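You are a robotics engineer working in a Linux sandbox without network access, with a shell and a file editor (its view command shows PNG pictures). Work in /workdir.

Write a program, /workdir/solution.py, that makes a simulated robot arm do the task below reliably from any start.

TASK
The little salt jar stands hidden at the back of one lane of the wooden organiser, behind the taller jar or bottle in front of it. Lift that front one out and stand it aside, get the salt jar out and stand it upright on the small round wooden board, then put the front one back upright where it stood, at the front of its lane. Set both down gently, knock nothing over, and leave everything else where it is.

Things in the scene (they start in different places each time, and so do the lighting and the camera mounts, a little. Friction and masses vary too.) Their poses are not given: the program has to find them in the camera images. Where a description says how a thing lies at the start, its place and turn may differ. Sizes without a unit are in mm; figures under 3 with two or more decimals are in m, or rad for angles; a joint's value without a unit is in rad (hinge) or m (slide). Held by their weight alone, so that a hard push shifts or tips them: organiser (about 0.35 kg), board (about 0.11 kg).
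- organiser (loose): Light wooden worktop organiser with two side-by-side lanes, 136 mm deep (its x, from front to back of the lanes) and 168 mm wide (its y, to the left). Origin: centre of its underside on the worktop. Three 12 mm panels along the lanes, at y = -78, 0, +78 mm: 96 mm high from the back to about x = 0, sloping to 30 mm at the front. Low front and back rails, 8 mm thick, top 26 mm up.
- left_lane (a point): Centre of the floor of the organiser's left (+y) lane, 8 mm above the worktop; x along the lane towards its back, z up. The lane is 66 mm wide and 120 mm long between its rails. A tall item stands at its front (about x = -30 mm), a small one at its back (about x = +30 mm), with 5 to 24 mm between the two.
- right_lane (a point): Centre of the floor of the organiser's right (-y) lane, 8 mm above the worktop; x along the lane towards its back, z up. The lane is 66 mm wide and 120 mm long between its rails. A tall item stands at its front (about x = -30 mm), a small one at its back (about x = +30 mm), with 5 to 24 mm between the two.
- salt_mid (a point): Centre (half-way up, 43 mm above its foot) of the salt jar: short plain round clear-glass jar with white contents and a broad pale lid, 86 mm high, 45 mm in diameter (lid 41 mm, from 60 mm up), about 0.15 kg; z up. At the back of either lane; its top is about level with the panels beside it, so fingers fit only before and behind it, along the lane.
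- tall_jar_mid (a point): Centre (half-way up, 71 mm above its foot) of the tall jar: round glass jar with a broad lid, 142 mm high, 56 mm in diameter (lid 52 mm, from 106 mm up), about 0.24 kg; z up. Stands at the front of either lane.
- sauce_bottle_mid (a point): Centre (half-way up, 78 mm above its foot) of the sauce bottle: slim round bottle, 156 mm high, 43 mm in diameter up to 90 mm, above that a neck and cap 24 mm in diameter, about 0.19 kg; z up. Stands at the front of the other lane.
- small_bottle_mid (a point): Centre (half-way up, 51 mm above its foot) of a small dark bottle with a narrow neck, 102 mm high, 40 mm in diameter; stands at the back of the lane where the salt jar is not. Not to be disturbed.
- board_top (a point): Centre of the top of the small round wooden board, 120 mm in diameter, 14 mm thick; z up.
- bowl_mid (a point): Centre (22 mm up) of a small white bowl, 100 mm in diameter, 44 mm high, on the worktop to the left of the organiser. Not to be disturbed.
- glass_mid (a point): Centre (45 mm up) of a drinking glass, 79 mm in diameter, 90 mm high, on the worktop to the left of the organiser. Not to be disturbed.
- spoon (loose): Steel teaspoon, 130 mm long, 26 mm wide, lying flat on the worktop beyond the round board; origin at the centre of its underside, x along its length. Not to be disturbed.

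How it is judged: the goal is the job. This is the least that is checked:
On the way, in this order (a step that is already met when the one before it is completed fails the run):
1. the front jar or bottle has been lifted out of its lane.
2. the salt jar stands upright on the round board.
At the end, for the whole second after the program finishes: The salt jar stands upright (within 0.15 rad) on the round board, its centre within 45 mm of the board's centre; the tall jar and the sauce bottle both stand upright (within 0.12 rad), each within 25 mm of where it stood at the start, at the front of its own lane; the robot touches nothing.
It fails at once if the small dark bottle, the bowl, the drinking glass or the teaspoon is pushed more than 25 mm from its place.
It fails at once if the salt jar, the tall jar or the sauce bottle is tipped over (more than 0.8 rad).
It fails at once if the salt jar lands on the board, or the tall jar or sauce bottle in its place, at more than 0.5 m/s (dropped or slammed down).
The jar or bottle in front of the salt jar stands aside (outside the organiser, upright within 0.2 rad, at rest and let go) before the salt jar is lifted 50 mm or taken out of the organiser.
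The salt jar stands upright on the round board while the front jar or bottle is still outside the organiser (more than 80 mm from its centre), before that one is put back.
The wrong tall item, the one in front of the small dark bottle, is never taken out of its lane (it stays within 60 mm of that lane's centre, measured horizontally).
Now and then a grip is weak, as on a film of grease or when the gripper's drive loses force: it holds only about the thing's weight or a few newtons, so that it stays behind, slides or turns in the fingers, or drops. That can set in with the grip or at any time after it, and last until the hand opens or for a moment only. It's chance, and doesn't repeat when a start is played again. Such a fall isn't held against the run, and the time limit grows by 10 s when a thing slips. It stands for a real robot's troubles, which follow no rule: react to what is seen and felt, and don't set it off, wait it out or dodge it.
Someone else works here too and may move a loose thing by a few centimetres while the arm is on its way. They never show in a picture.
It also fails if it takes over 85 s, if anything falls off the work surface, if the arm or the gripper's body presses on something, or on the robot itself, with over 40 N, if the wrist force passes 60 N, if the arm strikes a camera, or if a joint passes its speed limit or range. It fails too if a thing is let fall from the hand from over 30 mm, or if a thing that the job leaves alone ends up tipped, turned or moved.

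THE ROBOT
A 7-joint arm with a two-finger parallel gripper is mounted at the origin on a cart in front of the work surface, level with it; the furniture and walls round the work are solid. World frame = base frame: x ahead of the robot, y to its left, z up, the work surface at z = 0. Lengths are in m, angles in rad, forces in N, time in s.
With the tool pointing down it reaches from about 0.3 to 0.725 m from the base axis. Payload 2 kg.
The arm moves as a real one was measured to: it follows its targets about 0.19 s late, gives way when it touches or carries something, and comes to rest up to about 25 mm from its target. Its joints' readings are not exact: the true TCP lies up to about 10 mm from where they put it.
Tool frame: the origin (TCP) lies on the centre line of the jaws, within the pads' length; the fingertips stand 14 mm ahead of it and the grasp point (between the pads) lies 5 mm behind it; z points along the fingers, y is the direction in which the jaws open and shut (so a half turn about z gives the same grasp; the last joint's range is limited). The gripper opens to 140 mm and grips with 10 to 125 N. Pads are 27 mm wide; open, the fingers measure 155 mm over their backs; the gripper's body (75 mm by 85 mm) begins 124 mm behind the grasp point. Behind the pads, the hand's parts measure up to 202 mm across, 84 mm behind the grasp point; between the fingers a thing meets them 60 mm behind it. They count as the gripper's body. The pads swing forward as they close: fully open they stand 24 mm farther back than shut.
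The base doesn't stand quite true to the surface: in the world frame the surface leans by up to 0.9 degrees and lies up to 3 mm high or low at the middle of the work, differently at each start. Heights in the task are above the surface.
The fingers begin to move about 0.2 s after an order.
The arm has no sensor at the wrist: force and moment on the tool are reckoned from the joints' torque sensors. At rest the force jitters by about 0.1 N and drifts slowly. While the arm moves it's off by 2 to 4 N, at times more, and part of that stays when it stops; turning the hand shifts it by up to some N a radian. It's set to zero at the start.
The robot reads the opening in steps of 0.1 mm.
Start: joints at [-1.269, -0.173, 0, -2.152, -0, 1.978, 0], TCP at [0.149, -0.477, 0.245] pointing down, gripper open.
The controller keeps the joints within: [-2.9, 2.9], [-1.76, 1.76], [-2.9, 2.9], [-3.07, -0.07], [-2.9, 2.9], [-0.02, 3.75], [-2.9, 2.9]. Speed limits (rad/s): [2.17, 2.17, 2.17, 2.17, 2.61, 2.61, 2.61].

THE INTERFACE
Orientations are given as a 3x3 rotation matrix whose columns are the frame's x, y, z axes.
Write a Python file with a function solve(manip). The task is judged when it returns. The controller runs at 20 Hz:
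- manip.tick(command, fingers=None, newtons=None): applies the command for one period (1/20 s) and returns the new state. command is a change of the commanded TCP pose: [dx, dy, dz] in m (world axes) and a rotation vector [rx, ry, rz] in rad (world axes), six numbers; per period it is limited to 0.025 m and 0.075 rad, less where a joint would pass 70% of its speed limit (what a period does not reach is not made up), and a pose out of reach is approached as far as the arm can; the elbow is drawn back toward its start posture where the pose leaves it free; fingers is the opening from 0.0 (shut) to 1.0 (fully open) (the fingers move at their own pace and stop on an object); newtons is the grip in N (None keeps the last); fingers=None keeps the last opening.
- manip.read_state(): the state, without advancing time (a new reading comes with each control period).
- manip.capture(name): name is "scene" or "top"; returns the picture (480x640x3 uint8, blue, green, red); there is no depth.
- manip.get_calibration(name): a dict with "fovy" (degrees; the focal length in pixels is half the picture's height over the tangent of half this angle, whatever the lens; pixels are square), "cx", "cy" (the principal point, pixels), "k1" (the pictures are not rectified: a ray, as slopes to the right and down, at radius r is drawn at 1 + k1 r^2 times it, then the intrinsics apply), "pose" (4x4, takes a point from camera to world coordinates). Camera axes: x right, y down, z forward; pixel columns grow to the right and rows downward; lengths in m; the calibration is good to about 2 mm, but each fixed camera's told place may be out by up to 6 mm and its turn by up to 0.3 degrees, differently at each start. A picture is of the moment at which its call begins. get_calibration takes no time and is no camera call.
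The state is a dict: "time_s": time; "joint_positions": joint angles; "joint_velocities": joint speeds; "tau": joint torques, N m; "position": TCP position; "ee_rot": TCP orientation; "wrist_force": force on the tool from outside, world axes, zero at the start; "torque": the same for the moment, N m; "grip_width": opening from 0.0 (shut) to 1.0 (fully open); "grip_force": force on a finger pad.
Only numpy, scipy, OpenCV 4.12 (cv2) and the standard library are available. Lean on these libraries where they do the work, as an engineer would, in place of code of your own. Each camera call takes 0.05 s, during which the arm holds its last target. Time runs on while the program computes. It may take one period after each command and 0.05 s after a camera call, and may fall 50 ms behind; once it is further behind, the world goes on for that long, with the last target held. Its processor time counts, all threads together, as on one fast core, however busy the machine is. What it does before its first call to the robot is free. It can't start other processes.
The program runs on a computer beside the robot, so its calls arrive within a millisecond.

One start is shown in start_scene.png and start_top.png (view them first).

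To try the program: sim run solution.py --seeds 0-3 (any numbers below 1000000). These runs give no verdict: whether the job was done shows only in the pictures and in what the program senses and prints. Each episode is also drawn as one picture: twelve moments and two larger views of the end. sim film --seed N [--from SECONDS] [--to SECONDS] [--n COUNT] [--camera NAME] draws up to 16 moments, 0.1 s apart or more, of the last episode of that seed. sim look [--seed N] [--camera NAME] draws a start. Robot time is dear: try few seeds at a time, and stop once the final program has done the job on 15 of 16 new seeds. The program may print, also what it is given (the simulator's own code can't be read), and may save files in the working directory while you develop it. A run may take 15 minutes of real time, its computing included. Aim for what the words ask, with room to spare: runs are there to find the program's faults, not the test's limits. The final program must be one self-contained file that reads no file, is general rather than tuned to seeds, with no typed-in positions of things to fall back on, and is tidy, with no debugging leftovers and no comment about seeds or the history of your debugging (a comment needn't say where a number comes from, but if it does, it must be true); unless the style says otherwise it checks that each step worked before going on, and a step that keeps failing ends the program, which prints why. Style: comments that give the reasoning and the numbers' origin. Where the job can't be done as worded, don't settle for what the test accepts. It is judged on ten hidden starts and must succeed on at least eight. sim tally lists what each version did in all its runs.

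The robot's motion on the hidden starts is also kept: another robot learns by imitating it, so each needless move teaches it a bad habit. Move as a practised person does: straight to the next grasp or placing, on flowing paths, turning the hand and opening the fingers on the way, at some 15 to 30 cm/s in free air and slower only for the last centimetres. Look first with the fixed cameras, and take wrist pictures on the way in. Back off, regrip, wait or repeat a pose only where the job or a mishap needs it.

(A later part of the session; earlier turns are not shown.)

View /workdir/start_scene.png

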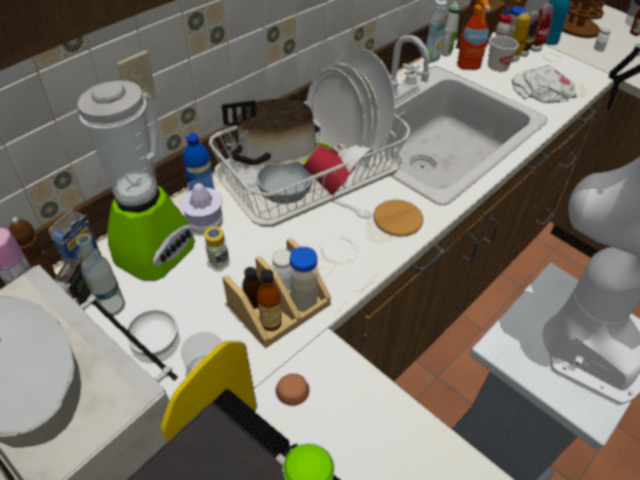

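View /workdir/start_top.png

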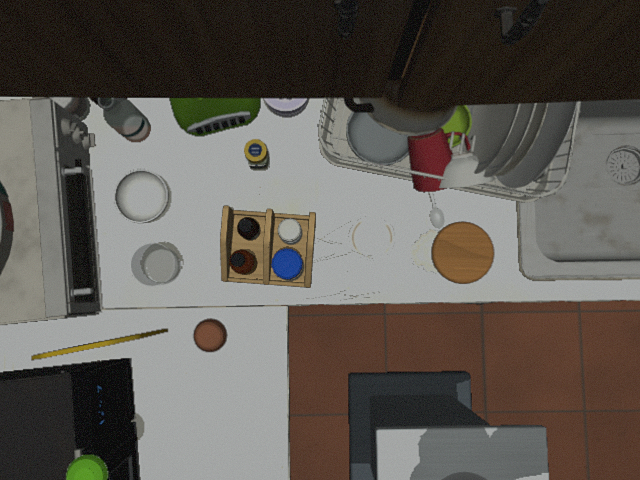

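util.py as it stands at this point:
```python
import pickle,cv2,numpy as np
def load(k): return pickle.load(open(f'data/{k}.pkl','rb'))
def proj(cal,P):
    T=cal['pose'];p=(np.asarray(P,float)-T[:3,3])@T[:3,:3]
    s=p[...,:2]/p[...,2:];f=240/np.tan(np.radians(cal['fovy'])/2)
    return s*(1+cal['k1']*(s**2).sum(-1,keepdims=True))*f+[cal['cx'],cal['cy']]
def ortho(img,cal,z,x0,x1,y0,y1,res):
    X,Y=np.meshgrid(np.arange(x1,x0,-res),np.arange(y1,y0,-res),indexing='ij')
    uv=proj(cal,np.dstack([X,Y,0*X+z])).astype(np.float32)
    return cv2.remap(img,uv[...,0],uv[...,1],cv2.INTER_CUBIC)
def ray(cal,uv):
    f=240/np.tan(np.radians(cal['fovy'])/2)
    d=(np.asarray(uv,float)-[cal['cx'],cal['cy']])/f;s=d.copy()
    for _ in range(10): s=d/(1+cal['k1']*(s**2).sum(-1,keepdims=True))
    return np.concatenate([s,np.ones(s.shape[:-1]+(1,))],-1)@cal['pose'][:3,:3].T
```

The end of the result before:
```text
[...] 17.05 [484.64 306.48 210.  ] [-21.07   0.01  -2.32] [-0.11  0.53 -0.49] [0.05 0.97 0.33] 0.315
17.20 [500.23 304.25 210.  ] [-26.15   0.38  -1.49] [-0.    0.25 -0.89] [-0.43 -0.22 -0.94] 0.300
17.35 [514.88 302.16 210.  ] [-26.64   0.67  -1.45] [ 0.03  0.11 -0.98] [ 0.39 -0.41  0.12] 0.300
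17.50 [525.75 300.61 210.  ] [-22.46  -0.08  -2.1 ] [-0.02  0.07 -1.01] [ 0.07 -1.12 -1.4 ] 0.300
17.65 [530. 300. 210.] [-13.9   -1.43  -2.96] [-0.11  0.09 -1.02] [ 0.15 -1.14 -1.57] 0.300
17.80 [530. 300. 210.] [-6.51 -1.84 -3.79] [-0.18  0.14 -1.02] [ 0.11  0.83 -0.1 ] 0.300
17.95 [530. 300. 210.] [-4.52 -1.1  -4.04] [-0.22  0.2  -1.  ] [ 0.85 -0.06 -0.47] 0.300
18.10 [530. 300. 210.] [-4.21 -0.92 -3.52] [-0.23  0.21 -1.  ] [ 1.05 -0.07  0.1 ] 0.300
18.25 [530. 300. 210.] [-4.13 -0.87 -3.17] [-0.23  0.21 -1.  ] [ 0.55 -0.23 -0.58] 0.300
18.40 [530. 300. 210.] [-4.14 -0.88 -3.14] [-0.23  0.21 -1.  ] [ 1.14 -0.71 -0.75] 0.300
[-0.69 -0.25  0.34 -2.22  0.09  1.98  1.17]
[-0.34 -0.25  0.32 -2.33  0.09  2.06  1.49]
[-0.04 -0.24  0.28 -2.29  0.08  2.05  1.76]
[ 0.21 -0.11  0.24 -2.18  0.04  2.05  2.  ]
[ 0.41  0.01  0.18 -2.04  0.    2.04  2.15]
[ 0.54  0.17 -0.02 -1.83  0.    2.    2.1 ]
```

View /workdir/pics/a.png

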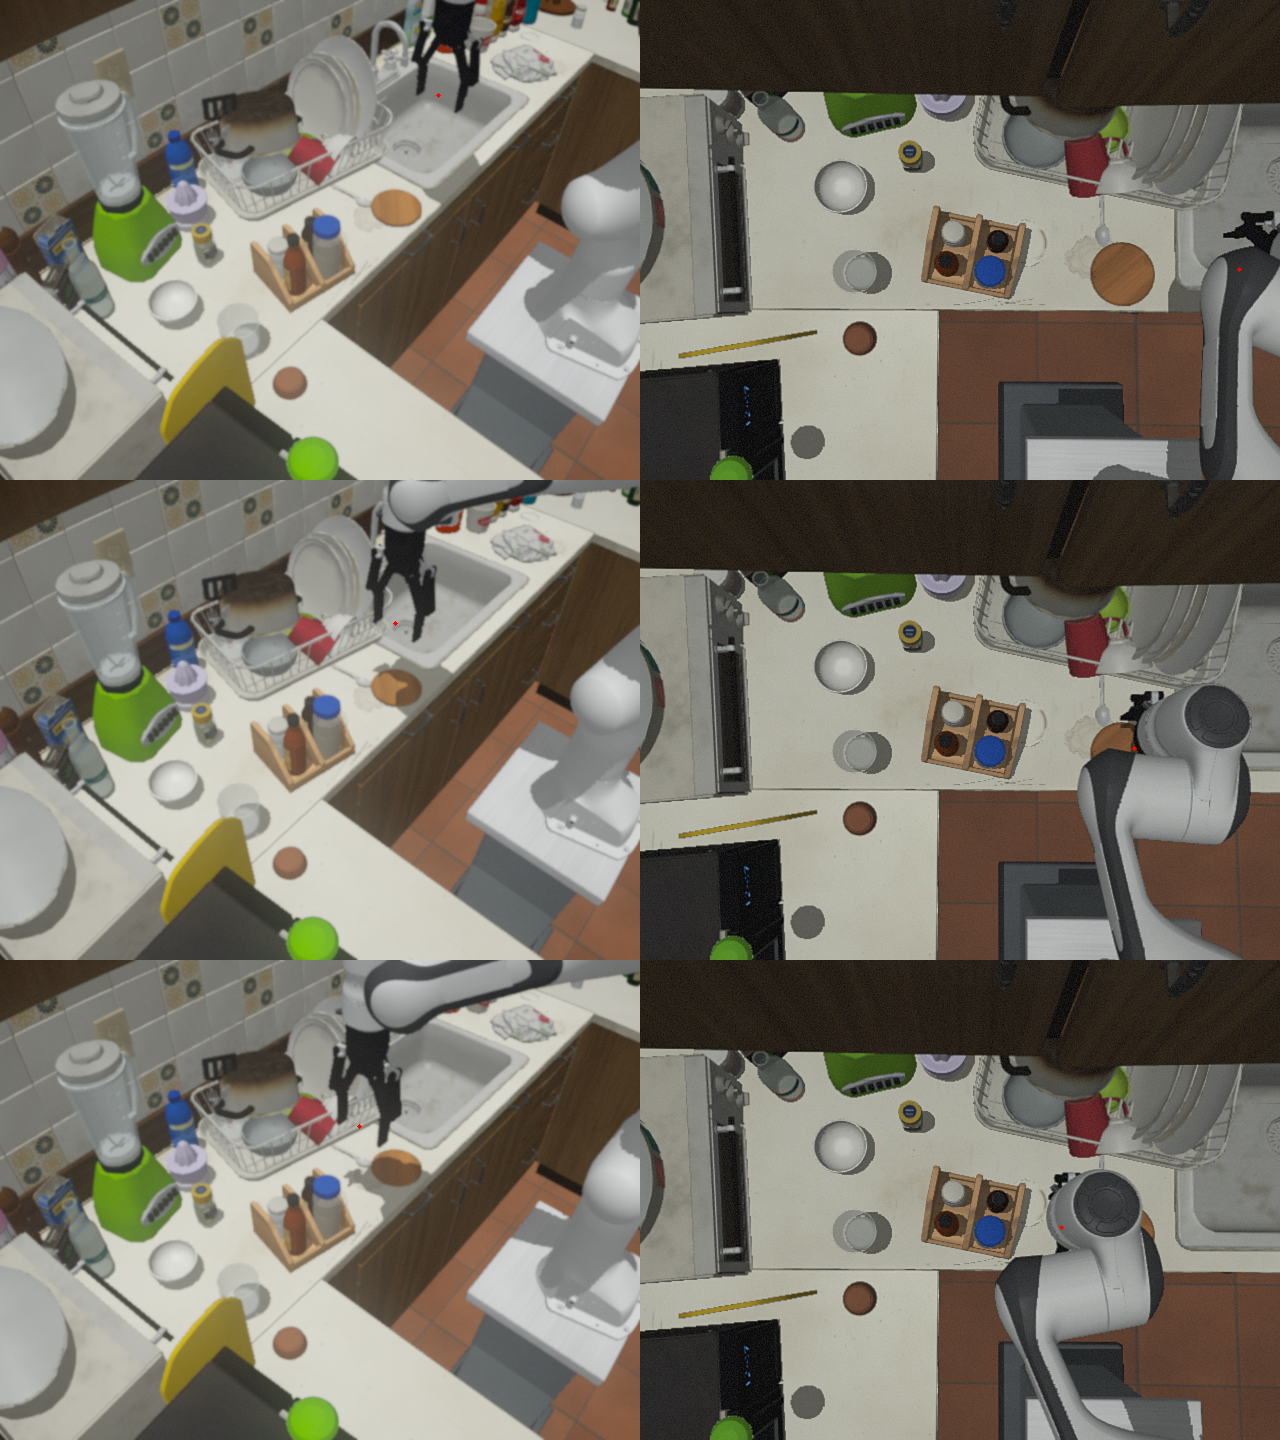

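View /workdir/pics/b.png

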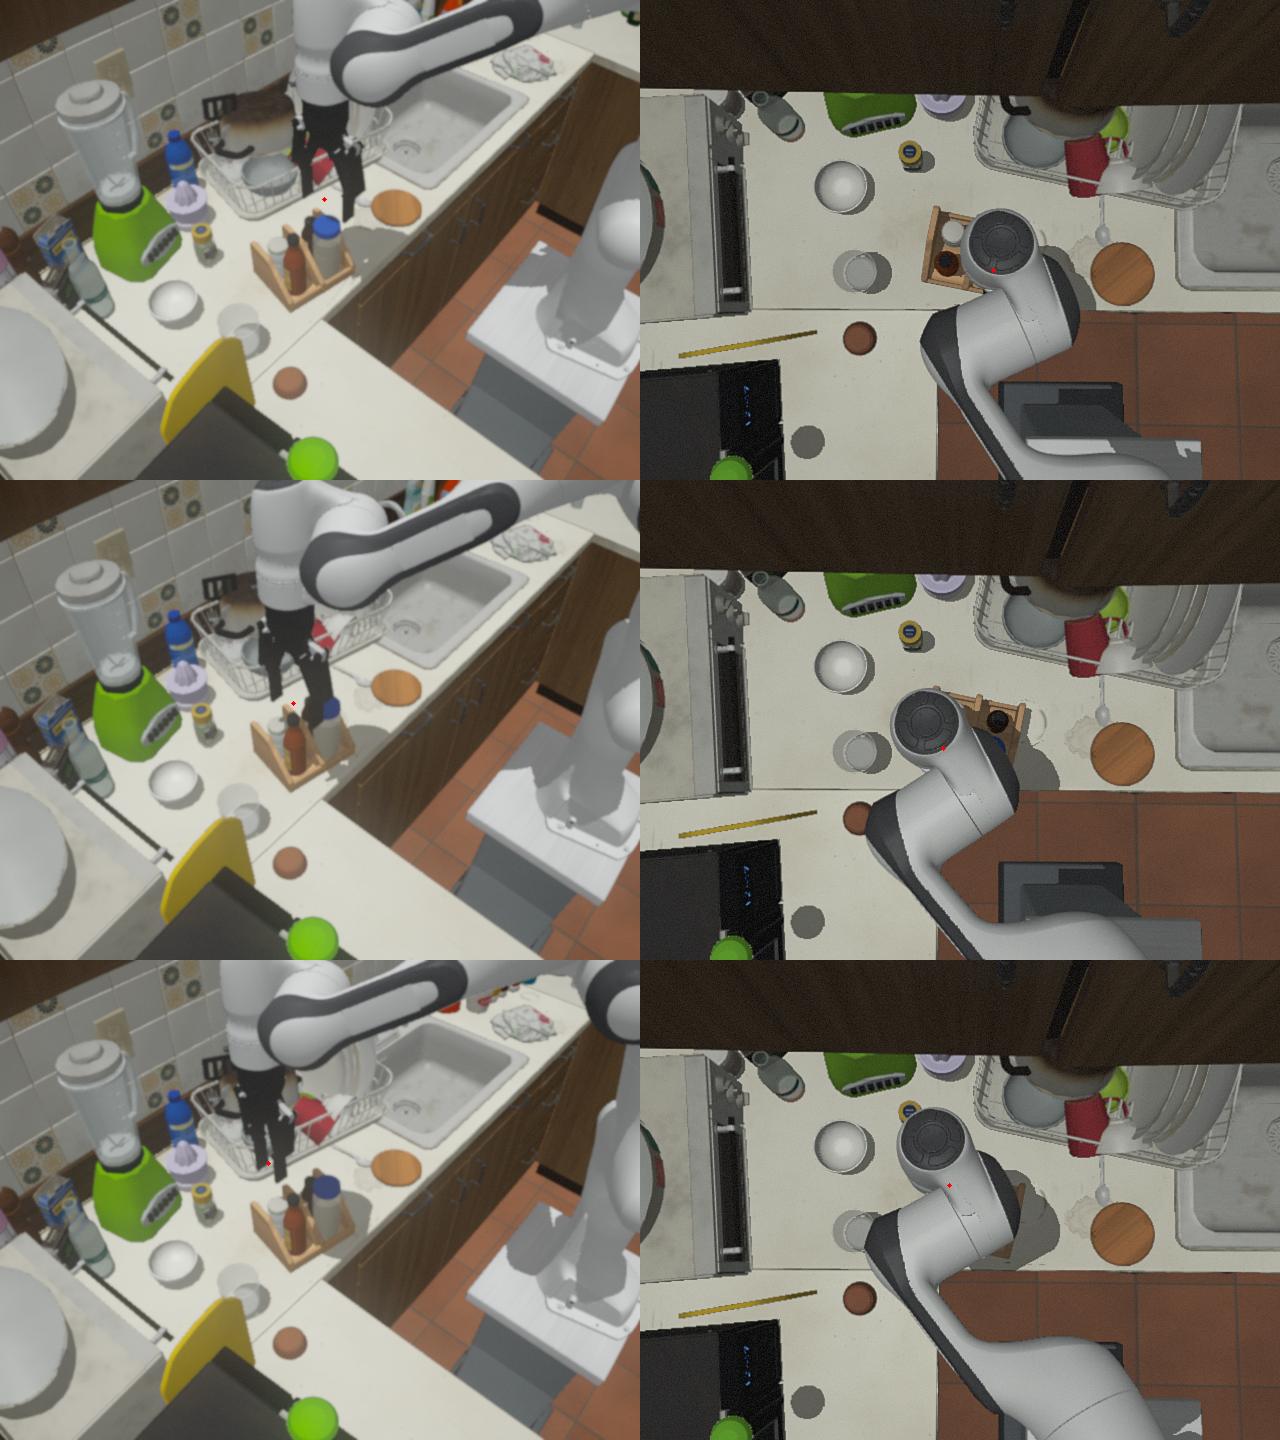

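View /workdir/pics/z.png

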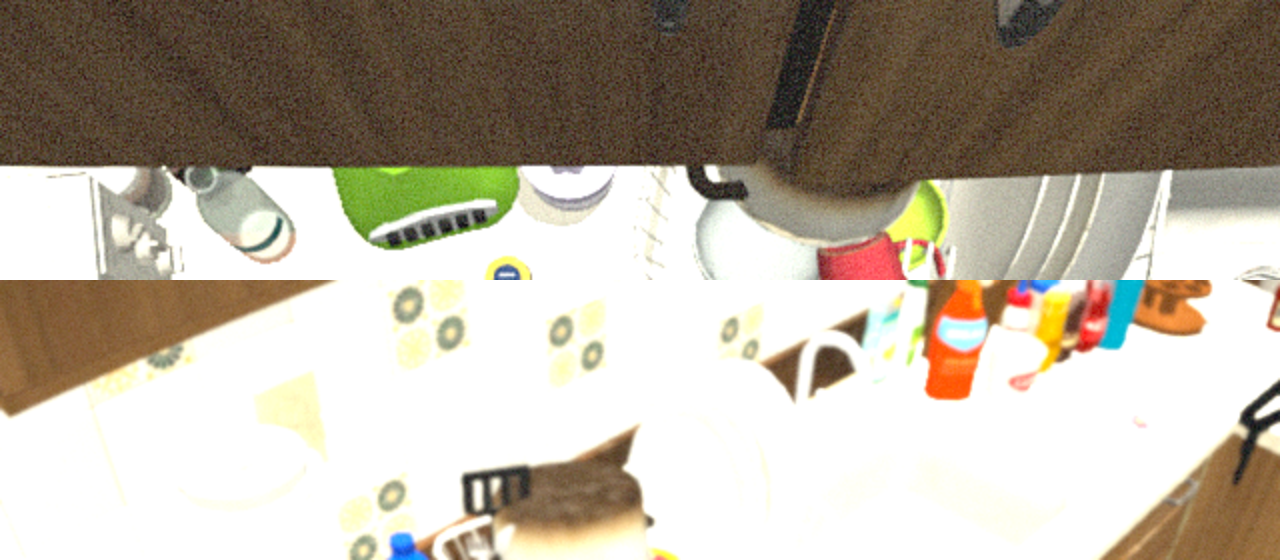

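```bash
cd /workdir; cat >> util.py <<'E'
DH=[(0,.333,0),(0,0,-np.pi/2),(0,.316,np.pi/2),(.0825,0,np.pi/2),(-.0825,.384,-np.pi/2),(0,0,np.pi/2),(.088,0,np.pi/2)]
def fk(q):
    T=np.eye(4);o=[]
    for (a,d,al),t in zip(DH,q):
        c,s,ca,sa=np.cos(t),np.sin(t),np.cos(al),np.sin(al)
        T=T@np.array([[c,-s,0,a],[s*ca,c*ca,-sa,-d*sa],[s*sa,c*sa,ca,d*ca],[0,0,0,1]]);o.append(T)
    return o
E
python3 - <<'E'
from util import *
np.set_printoptions(precision=4,suppress=True,linewidth=200)
log,ims,cs,ct=pickle.load(open('data/exp1.pkl','rb'))
for cp,cR,s in log[::60]:
    T=fk(s['joint_positions'])[-1];print(T[:3,:3].T@(s['position']-T[:3,3]),(T[:3,:3].T@s['ee_rot']).ravel())
rows=[]
for s,a,b in ims:
    u=proj(cs,s['position']).astype(int);a=np.pad(a,((100,100),(100,100),(0,0)))
    A=cv2.resize(a[u[1]+20:u[1]+130,u[0]+45:u[0]+155],None,fx=5,fy=5,interpolation=cv2.INTER_CUBIC)
    rows.append((255*(A/255)**.7).astype(np.uint8))
top=[]
for s,a,b in ims[1:4]:
    u=proj(ct,s['position']-s['ee_rot'][:,2]*.39).astype(int);b=np.pad(b,((100,100),(100,100),(0,0)))
    top.append(cv2.resize(b[u[1]+45:u[1]+155,u[0]+45:u[0]+155],None,fx=5,fy=5,interpolation=cv2.INTER_CUBIC))
cv2.imwrite('pics/z.png',np.vstack([np.hstack(rows[:3]),np.hstack(rows[3:]),np.hstack(top)]))
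# cupboard edge: intersect the two cameras' planes through it
for k in range(0,24,3):
    d=load(k);N=[];D=[]
    for c,us,vmax in (('top',range(100,360,4),130),('scene',range(15,100,3),90)):
        g=cv2.GaussianBlur(d[c].astype(float).mean(2),(0,0),1)
        pts=np.array([(u,np.argmax(np.diff(np.log(g[:vmax,u]))>0.07)+1.5) for u in us])
        r=ray(d[c+'_cal'],pts);r/=np.linalg.norm(r,axis=1)[:,None]
        # edge runs along y: slope of the ray in the x-z plane
        sl=np.median(r[:,0]/r[:,2]);o=d[c+'_cal']['pose'][:3,3];N.append([1,-sl]);D.append(o[0]-sl*o[2])
    print(k,np.linalg.solve(N,D))
E
```

View /workdir/pics/z.png

```text
[ 0.     -0.      0.3369] [ 1.  0.  0. -0.  1. -0. -0.  0.  1.]
[-0.     -0.      0.3369] [ 1.  0. -0. -0.  1. -0.  0.  0.  1.]
[-0.      0.      0.3369] [ 1.  0. -0. -0.  1.  0.  0. -0.  1.]
[-0.      0.      0.3369] [ 1.  0. -0. -0.  1.  0.  0. -0.  1.]
[-0.      0.      0.3369] [ 1. -0. -0. -0.  1.  0.  0. -0.  1.]
[-0.      0.      0.3369] [ 1. -0. -0. -0.  1.  0.  0. -0.  1.]
0 [0.6289 0.6092]
3 [0.6611 0.5889]
6 [0.7231 0.569 ]
9 [0.7304 0.557 ]
12 [0.7129 0.5636]
15 [0.7081 0.5679]
18 [0.6788 0.5802]
21 [0.7606 0.5477]
```

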